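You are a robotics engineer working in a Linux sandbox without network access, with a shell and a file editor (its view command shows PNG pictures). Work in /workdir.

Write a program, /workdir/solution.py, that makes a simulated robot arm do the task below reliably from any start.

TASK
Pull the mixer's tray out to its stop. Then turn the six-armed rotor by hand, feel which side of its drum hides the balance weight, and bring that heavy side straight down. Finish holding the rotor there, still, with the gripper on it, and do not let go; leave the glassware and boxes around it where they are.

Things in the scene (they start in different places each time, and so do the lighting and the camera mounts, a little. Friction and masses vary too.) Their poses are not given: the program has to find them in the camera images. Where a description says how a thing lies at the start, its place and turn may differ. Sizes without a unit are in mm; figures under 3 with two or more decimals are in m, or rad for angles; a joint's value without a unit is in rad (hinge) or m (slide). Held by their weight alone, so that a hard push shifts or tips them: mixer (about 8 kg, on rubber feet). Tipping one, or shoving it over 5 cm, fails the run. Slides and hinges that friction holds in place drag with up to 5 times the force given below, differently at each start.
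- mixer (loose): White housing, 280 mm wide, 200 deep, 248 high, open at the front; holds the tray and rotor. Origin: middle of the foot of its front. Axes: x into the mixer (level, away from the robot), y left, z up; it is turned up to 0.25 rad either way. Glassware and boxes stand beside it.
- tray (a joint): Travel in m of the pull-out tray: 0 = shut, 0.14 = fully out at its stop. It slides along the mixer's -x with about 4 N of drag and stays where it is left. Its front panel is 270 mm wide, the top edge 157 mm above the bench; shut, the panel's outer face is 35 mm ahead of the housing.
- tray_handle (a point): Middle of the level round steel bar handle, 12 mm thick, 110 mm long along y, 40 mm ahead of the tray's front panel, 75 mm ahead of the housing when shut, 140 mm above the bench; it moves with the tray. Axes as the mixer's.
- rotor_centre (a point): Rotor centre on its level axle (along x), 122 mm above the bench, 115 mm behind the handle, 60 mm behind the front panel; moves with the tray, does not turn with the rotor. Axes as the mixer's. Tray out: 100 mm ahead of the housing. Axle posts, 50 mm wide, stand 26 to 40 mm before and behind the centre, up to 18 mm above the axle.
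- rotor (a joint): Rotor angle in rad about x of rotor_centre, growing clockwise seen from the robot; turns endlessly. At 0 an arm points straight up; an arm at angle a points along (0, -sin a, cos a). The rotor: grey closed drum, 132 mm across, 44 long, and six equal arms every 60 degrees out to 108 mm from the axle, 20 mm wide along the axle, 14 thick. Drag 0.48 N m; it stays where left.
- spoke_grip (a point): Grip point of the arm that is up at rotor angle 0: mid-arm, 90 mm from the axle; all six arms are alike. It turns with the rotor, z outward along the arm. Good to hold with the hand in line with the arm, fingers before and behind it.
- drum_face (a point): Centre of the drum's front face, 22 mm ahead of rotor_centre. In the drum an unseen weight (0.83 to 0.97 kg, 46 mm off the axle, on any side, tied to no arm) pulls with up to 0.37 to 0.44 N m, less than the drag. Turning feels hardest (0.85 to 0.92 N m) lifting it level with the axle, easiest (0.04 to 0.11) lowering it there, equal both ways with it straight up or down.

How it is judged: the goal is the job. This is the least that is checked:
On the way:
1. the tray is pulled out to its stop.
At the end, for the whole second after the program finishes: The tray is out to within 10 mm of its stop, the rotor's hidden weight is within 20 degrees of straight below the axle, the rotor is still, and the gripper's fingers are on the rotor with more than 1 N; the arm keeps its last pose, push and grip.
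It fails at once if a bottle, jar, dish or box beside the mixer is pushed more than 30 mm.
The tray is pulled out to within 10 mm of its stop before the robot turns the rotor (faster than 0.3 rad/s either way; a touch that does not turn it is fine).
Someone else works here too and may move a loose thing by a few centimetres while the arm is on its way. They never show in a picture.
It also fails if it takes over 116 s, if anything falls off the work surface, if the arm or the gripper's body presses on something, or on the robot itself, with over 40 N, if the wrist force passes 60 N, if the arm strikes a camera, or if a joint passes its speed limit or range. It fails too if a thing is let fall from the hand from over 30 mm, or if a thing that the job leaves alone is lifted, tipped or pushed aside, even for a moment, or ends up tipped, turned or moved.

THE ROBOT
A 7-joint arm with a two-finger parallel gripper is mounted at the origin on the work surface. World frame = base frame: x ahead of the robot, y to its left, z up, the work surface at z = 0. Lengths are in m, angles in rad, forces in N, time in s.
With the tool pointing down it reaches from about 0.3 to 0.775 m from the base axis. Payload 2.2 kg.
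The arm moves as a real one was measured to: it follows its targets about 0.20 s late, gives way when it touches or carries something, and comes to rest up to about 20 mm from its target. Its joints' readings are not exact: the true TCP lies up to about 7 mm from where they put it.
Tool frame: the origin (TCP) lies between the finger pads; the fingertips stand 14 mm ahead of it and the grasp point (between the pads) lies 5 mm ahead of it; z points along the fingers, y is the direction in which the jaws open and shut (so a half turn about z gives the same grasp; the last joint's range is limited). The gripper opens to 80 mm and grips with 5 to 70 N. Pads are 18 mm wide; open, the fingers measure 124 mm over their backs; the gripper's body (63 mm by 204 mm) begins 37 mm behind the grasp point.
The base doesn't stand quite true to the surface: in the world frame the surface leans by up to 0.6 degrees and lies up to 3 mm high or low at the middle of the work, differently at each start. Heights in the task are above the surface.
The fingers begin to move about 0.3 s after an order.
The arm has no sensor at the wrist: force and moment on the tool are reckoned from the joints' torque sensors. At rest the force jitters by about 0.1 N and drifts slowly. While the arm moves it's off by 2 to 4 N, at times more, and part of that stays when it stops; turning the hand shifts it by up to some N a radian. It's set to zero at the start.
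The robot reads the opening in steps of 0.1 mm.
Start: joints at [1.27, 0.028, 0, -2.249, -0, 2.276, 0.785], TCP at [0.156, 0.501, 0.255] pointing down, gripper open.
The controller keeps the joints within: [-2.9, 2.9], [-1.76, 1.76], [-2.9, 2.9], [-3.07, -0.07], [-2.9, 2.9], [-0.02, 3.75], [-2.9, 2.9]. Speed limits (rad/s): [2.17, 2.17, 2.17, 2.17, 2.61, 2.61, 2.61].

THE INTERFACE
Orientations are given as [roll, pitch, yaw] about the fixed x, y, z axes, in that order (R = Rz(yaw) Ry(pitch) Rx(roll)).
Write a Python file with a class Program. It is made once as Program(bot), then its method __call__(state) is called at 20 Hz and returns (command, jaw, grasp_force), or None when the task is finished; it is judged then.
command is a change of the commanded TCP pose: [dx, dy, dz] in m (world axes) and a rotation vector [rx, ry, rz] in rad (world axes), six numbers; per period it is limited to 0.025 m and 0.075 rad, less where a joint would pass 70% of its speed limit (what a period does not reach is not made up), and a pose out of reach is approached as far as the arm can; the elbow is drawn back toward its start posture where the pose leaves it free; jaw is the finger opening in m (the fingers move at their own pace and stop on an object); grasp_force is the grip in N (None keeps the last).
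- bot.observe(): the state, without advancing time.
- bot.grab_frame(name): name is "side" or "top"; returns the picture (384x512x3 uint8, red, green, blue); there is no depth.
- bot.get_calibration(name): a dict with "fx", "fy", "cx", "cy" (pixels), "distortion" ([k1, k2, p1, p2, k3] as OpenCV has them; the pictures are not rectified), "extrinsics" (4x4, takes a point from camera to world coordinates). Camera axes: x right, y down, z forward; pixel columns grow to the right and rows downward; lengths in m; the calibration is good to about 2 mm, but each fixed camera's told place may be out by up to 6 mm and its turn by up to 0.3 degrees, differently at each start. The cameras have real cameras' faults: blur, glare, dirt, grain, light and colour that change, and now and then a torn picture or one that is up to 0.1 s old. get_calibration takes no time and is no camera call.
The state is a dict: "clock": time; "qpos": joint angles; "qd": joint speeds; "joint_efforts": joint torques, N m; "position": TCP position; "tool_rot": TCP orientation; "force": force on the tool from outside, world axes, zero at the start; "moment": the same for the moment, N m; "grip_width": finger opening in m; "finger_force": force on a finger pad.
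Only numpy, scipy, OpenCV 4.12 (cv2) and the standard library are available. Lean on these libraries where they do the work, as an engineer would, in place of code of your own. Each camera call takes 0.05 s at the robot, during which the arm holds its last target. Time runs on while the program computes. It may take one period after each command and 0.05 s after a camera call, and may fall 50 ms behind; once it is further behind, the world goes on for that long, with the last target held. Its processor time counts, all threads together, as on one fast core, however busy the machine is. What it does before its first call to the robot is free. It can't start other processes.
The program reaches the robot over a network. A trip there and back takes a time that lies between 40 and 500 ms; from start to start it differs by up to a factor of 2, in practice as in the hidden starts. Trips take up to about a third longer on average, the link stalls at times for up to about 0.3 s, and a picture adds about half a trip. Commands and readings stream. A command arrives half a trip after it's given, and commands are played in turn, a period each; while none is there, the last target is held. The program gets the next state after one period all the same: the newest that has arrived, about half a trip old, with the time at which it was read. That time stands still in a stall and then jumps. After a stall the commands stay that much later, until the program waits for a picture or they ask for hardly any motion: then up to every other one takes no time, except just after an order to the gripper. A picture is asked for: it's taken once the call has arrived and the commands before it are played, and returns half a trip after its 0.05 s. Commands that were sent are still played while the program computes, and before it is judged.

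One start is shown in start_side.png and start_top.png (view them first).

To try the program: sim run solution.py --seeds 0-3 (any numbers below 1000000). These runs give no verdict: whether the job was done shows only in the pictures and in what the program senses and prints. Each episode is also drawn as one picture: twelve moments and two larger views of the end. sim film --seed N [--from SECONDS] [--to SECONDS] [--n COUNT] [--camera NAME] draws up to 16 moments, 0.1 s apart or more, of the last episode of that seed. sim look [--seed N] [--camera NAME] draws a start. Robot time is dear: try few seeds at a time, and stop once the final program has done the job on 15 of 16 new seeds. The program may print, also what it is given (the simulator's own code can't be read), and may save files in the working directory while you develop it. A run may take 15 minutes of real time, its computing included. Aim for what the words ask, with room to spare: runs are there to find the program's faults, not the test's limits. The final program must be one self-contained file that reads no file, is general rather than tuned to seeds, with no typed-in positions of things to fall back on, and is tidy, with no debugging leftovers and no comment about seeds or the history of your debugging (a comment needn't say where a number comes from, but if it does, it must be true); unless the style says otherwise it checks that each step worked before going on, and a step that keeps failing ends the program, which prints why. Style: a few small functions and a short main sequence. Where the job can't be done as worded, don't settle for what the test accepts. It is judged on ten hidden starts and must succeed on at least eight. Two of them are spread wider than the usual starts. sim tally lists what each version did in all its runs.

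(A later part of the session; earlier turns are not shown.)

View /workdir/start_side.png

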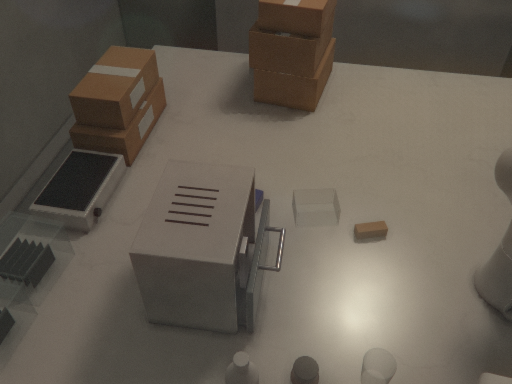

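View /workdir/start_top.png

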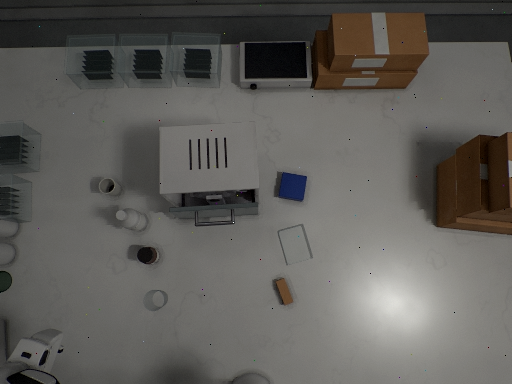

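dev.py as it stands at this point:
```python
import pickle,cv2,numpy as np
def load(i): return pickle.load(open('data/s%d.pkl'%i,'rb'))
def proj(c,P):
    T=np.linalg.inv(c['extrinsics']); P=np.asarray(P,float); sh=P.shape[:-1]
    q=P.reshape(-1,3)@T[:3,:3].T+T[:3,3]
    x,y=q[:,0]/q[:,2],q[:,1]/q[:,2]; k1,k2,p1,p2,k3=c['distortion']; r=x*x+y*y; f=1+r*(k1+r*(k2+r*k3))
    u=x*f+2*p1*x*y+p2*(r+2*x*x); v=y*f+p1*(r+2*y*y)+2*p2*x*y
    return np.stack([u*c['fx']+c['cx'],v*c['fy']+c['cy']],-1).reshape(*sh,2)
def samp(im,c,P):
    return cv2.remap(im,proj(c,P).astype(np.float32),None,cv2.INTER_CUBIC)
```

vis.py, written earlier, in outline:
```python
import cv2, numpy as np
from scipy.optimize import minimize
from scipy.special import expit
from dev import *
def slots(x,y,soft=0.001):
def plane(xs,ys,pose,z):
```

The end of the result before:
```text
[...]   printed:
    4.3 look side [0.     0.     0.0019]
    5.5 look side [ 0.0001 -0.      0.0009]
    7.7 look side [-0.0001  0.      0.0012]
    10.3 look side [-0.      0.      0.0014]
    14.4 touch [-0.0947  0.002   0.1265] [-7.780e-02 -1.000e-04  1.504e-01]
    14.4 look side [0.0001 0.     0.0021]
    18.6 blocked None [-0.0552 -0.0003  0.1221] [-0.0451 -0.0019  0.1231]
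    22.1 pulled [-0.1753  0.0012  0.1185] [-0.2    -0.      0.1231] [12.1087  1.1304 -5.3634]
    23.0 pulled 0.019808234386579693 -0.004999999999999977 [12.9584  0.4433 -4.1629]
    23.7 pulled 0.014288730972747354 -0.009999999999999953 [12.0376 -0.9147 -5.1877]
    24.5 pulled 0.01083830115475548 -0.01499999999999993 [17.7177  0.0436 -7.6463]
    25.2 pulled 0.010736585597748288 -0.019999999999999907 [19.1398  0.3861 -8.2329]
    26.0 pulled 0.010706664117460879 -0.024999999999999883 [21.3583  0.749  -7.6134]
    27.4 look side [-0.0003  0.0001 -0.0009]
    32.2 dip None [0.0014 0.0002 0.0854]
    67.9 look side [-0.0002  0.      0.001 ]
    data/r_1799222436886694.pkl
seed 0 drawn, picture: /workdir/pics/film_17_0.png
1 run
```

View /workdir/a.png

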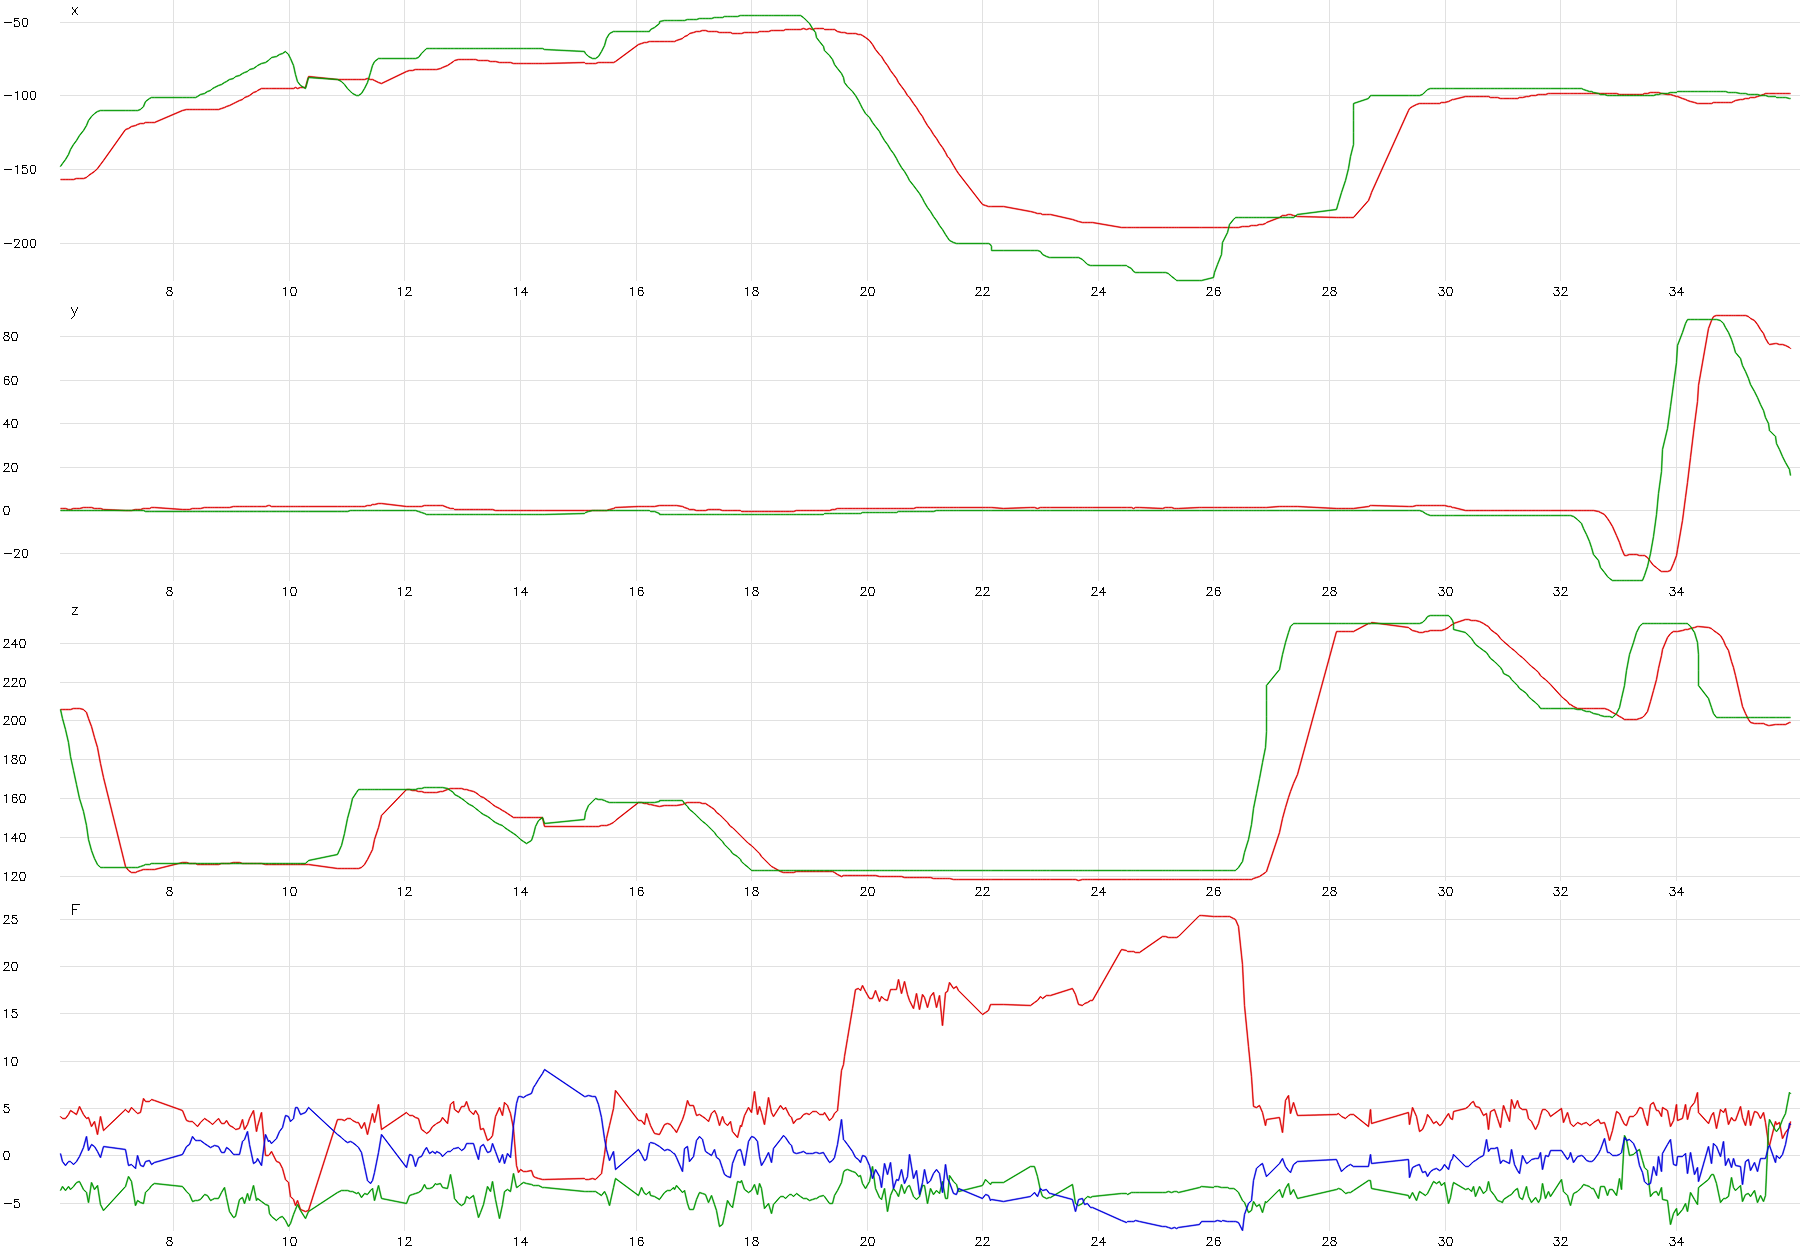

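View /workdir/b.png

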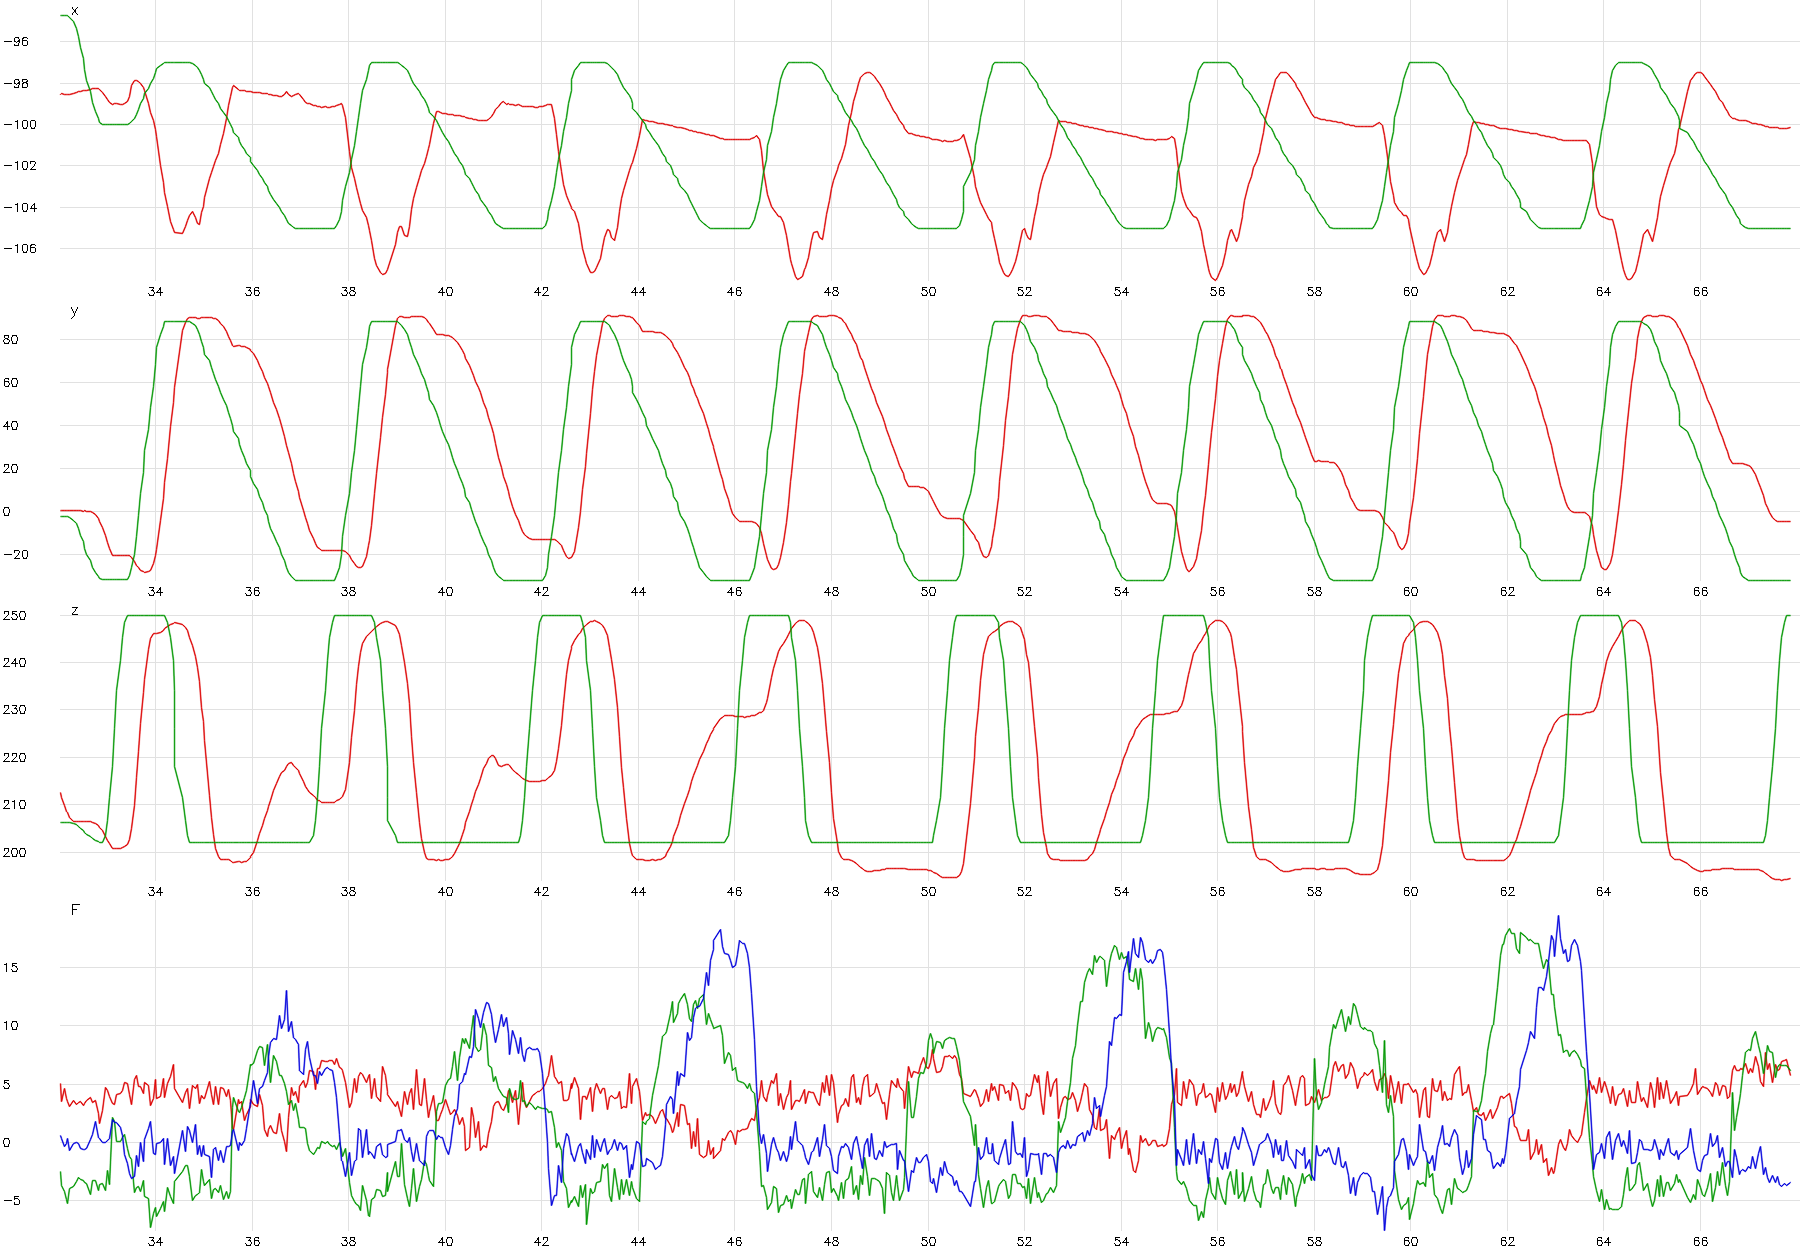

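```bash
cd /workdir; python3 - <<'E'
import pickle
from dev import *
from vis import *
from scipy.spatial.transform import Rotation as R
d=pickle.load(open('data/run0.pkl','rb')); print([(round(t,1),n) for t,n,f in d['fr']],d['corr'])
for l in d['log']:
    if any(abs(l['clock']-t)<.03 for t in(9.8,14,19.6,21,25.8)): print(round(l['clock'],2),l['tip'].round(4),l['tool_rot'].round(3),l['qpos'].round(2),l['f'].round(1),l['moment'].round(2))
fs=[f for t,n,f in d['fr'] if n=='side']; ts=[t for t,n,f in d['fr'] if n=='side']
pick=[np.argmin(np.abs(np.array(ts)-t)) for t in(10.3,14.4,25.3,27.4,29,99)]
ims=[cv2.resize(fs[i][90:290,150:390,::-1],None,fx=2.7,fy=2.7,interpolation=cv2.INTER_CUBIC) for i in pick]
cv2.imwrite('a.png',np.vstack([np.hstack(ims[:3]),np.hstack(ims[3:])]))
p,_,_=find(fs[0],d['cal']['side'])
o=[samp(f,d['cal']['side'],plane(np.arange(0,-.36,-.0005),np.arange(.16,-.16,-.0005),p,.157))[...,::-1].copy() for f in (fs[0],fs[pick[4]],fs[-1])]
for im in o:
    for x in(.111+.035,.111+.175): cv2.line(im,(0,int(x*2000)),(640,int(x*2000)),(0,0,255))
cv2.imwrite('b.png',np.hstack(o))
E
```

View /workdir/a.png

View /workdir/b.png

```text
[(0.0, 'side'), (0.0, 'top'), (4.3, 'side'), (5.5, 'side'), (6.8, 'side'), (7.7, 'side'), (10.3, 'side'), (11.6, 'side'), (14.4, 'side'), (15.6, 'side'), (21.6, 'side'), (22.4, 'side'), (23.2, 'side'), (23.9, 'side'), (24.7, 'side'), (25.4, 'side'), (27.4, 'side'), (28.7, 'side'), (67.9, 'side'), (67.9, 'side'), (67.9, 'top')] [-0.00748028  0.          0.00442047]
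9.78 [-0.0948  0.0021  0.1265] [-3.136 -0.199 -0.257] [ 0.03  0.35 -0.12 -2.22  0.03  2.76  0.94] [-0.6 -6.8  1.9] [-1.   0.7 -0.5]
9.82 [-0.0948  0.002   0.1265] [-3.137 -0.197 -0.257] [ 0.03  0.35 -0.12 -2.21  0.03  2.76  0.94] [-0.7 -6.5  2.6] [-0.91  0.7  -0.51]
14.01 [-7.780e-02 -1.000e-04  1.504e-01] [-3.14  -0.185 -0.242] [-0.03  0.32 -0.06 -2.17 -0.01  2.68  0.95] [-1.4 -3.   6.3] [-0.36  0.53 -0.23]
19.59 [-0.0573  0.0009  0.1206] [-3.142 -0.178 -0.24 ] [-0.06  0.42 -0.04 -2.09 -0.02  2.69  0.95] [ 9.6 -1.7  1.7] [-0.57 -1.41 -0.41]
19.61 [-0.0573  0.0009  0.1207] [-3.142 -0.178 -0.24 ] [-0.06  0.42 -0.04 -2.09 -0.02  2.69  0.95] [10.5 -1.5  1.7] [-0.58 -1.58 -0.43]
21.0 [-0.117   0.0012  0.1195] [-3.14  -0.118 -0.237] [-0.06  0.3  -0.03 -2.26 -0.02  2.69  0.96] [16.8 -3.1 -1.4] [-1.21 -2.82 -0.47]
25.78 [-0.1893  0.0012  0.1185] [ 3.138 -0.039 -0.235] [-0.06  0.17 -0.01 -2.45 -0.02  2.66  0.97] [25.4 -3.2 -6.9] [-1.65 -4.63 -0.53]
25.78 [-0.1893  0.0012  0.1185] [ 3.138 -0.039 -0.235] [-0.06  0.17 -0.01 -2.45 -0.02  2.66  0.97] [25.4 -3.2 -6.9] [-1.65 -4.63 -0.53]
25.78 [-0.1893  0.0012  0.1185] [ 3.138 -0.039 -0.235] [-0.06  0.17 -0.01 -2.45 -0.02  2.66  0.97] [25.4 -3.2 -6.9] [-1.65 -4.63 -0.53]
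```

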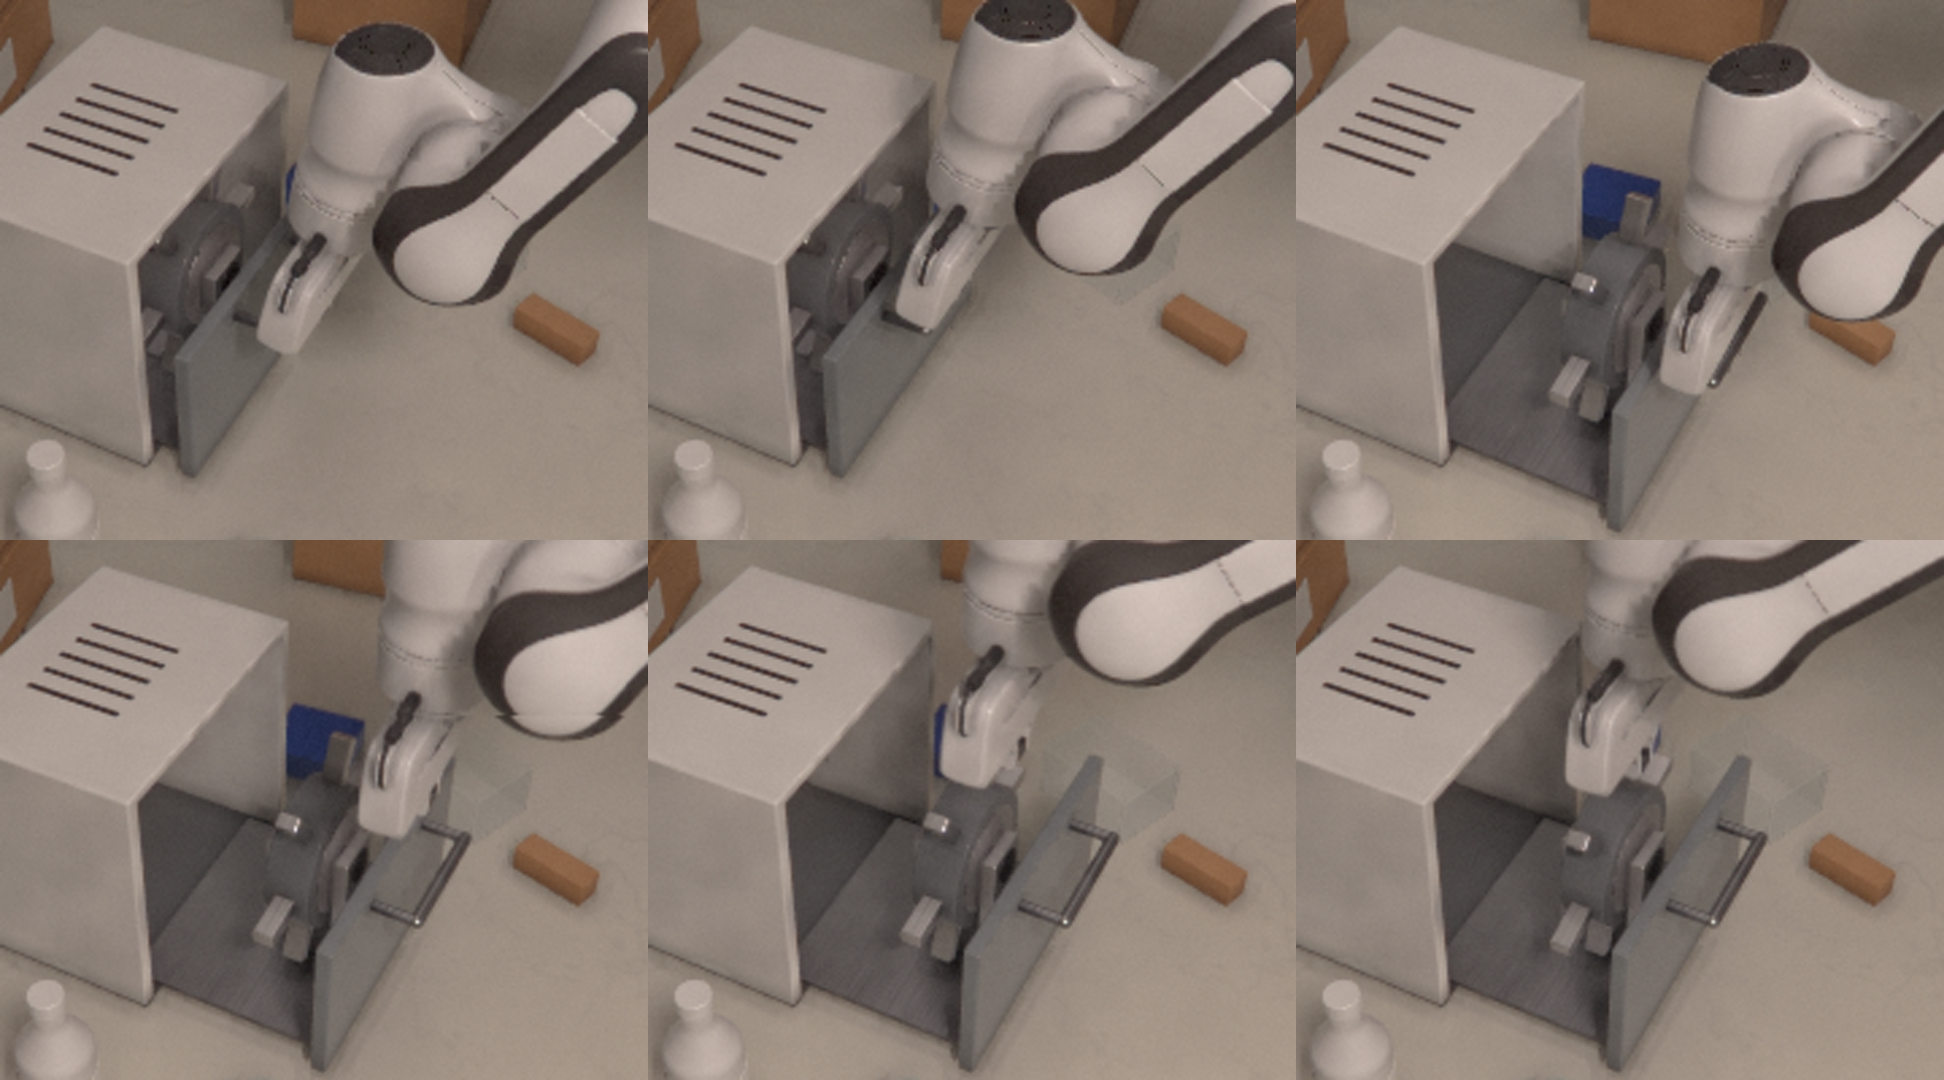

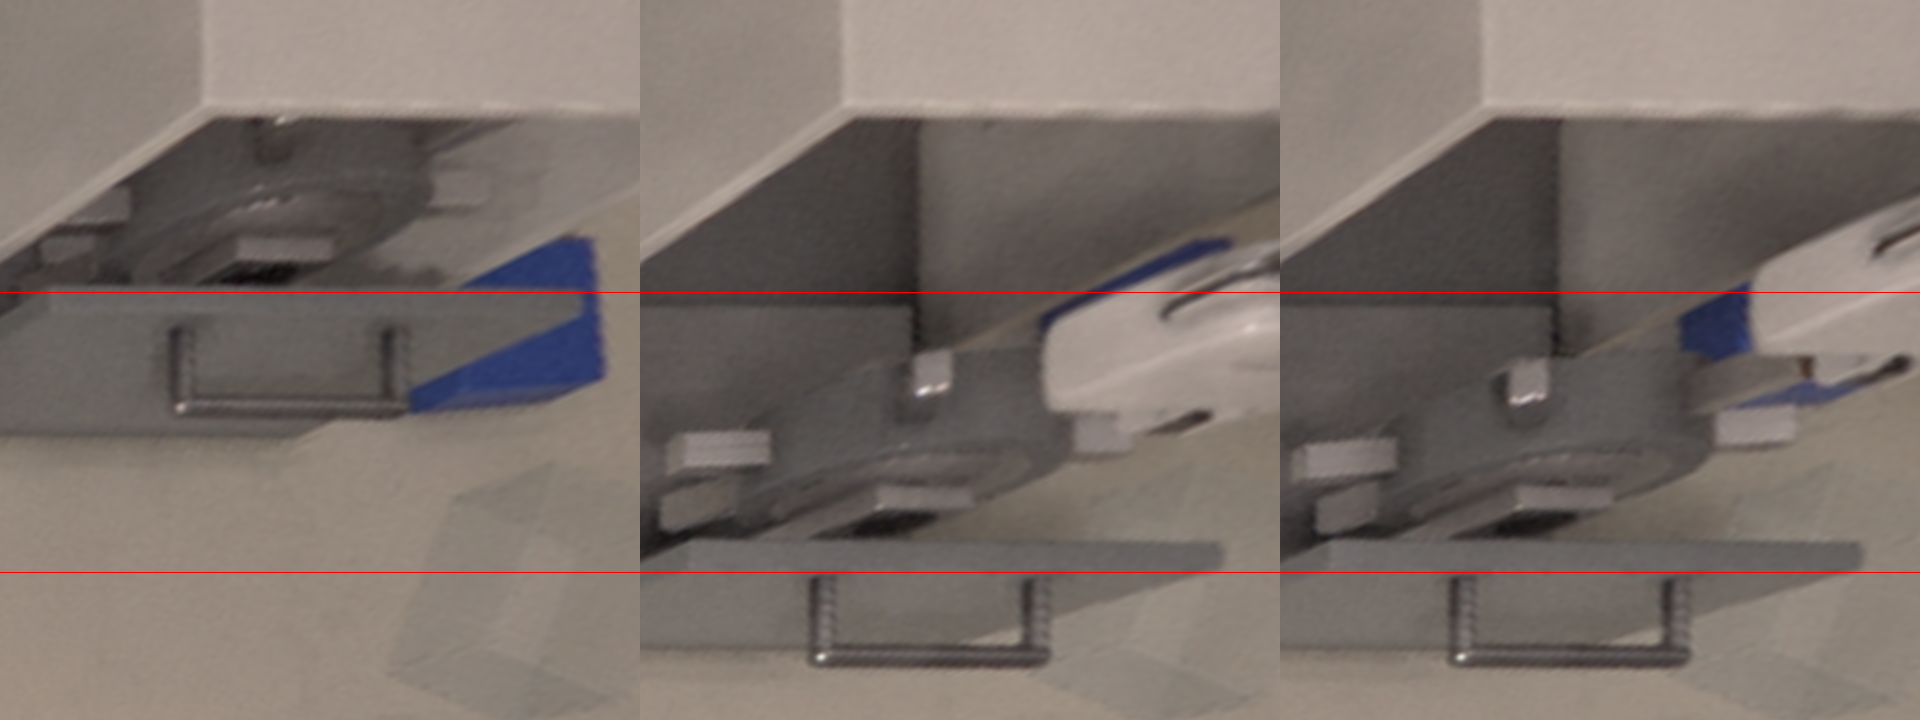

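```bash
cd /workdir; python3 - <<'E'
from dev import *
from vis import *
rows=[]
for n in('top','side'):
  o=[]
  for i in range(14):
    d=load(i); f=d[n][0]; p,_,_=find(f,d['cal'][n])
    im=samp(f,d['cal'][n],plane(np.arange(-.111,-.25,-.0005),np.arange(.068,-.068,-.0005),p,.140))[...,::-1].copy()
    im=cv2.normalize(im,None,0,255,cv2.NORM_MINMAX)
    for x in(.075,.095): cv2.line(im,(0,int(x*2000)),(60,int(x*2000)),(0,0,255))
    o.append(im)
  rows+=[np.hstack(o[:7]),np.hstack(o[7:])]
cv2.imwrite('b.png',np.vstack(rows))
E
```

View /workdir/b.png

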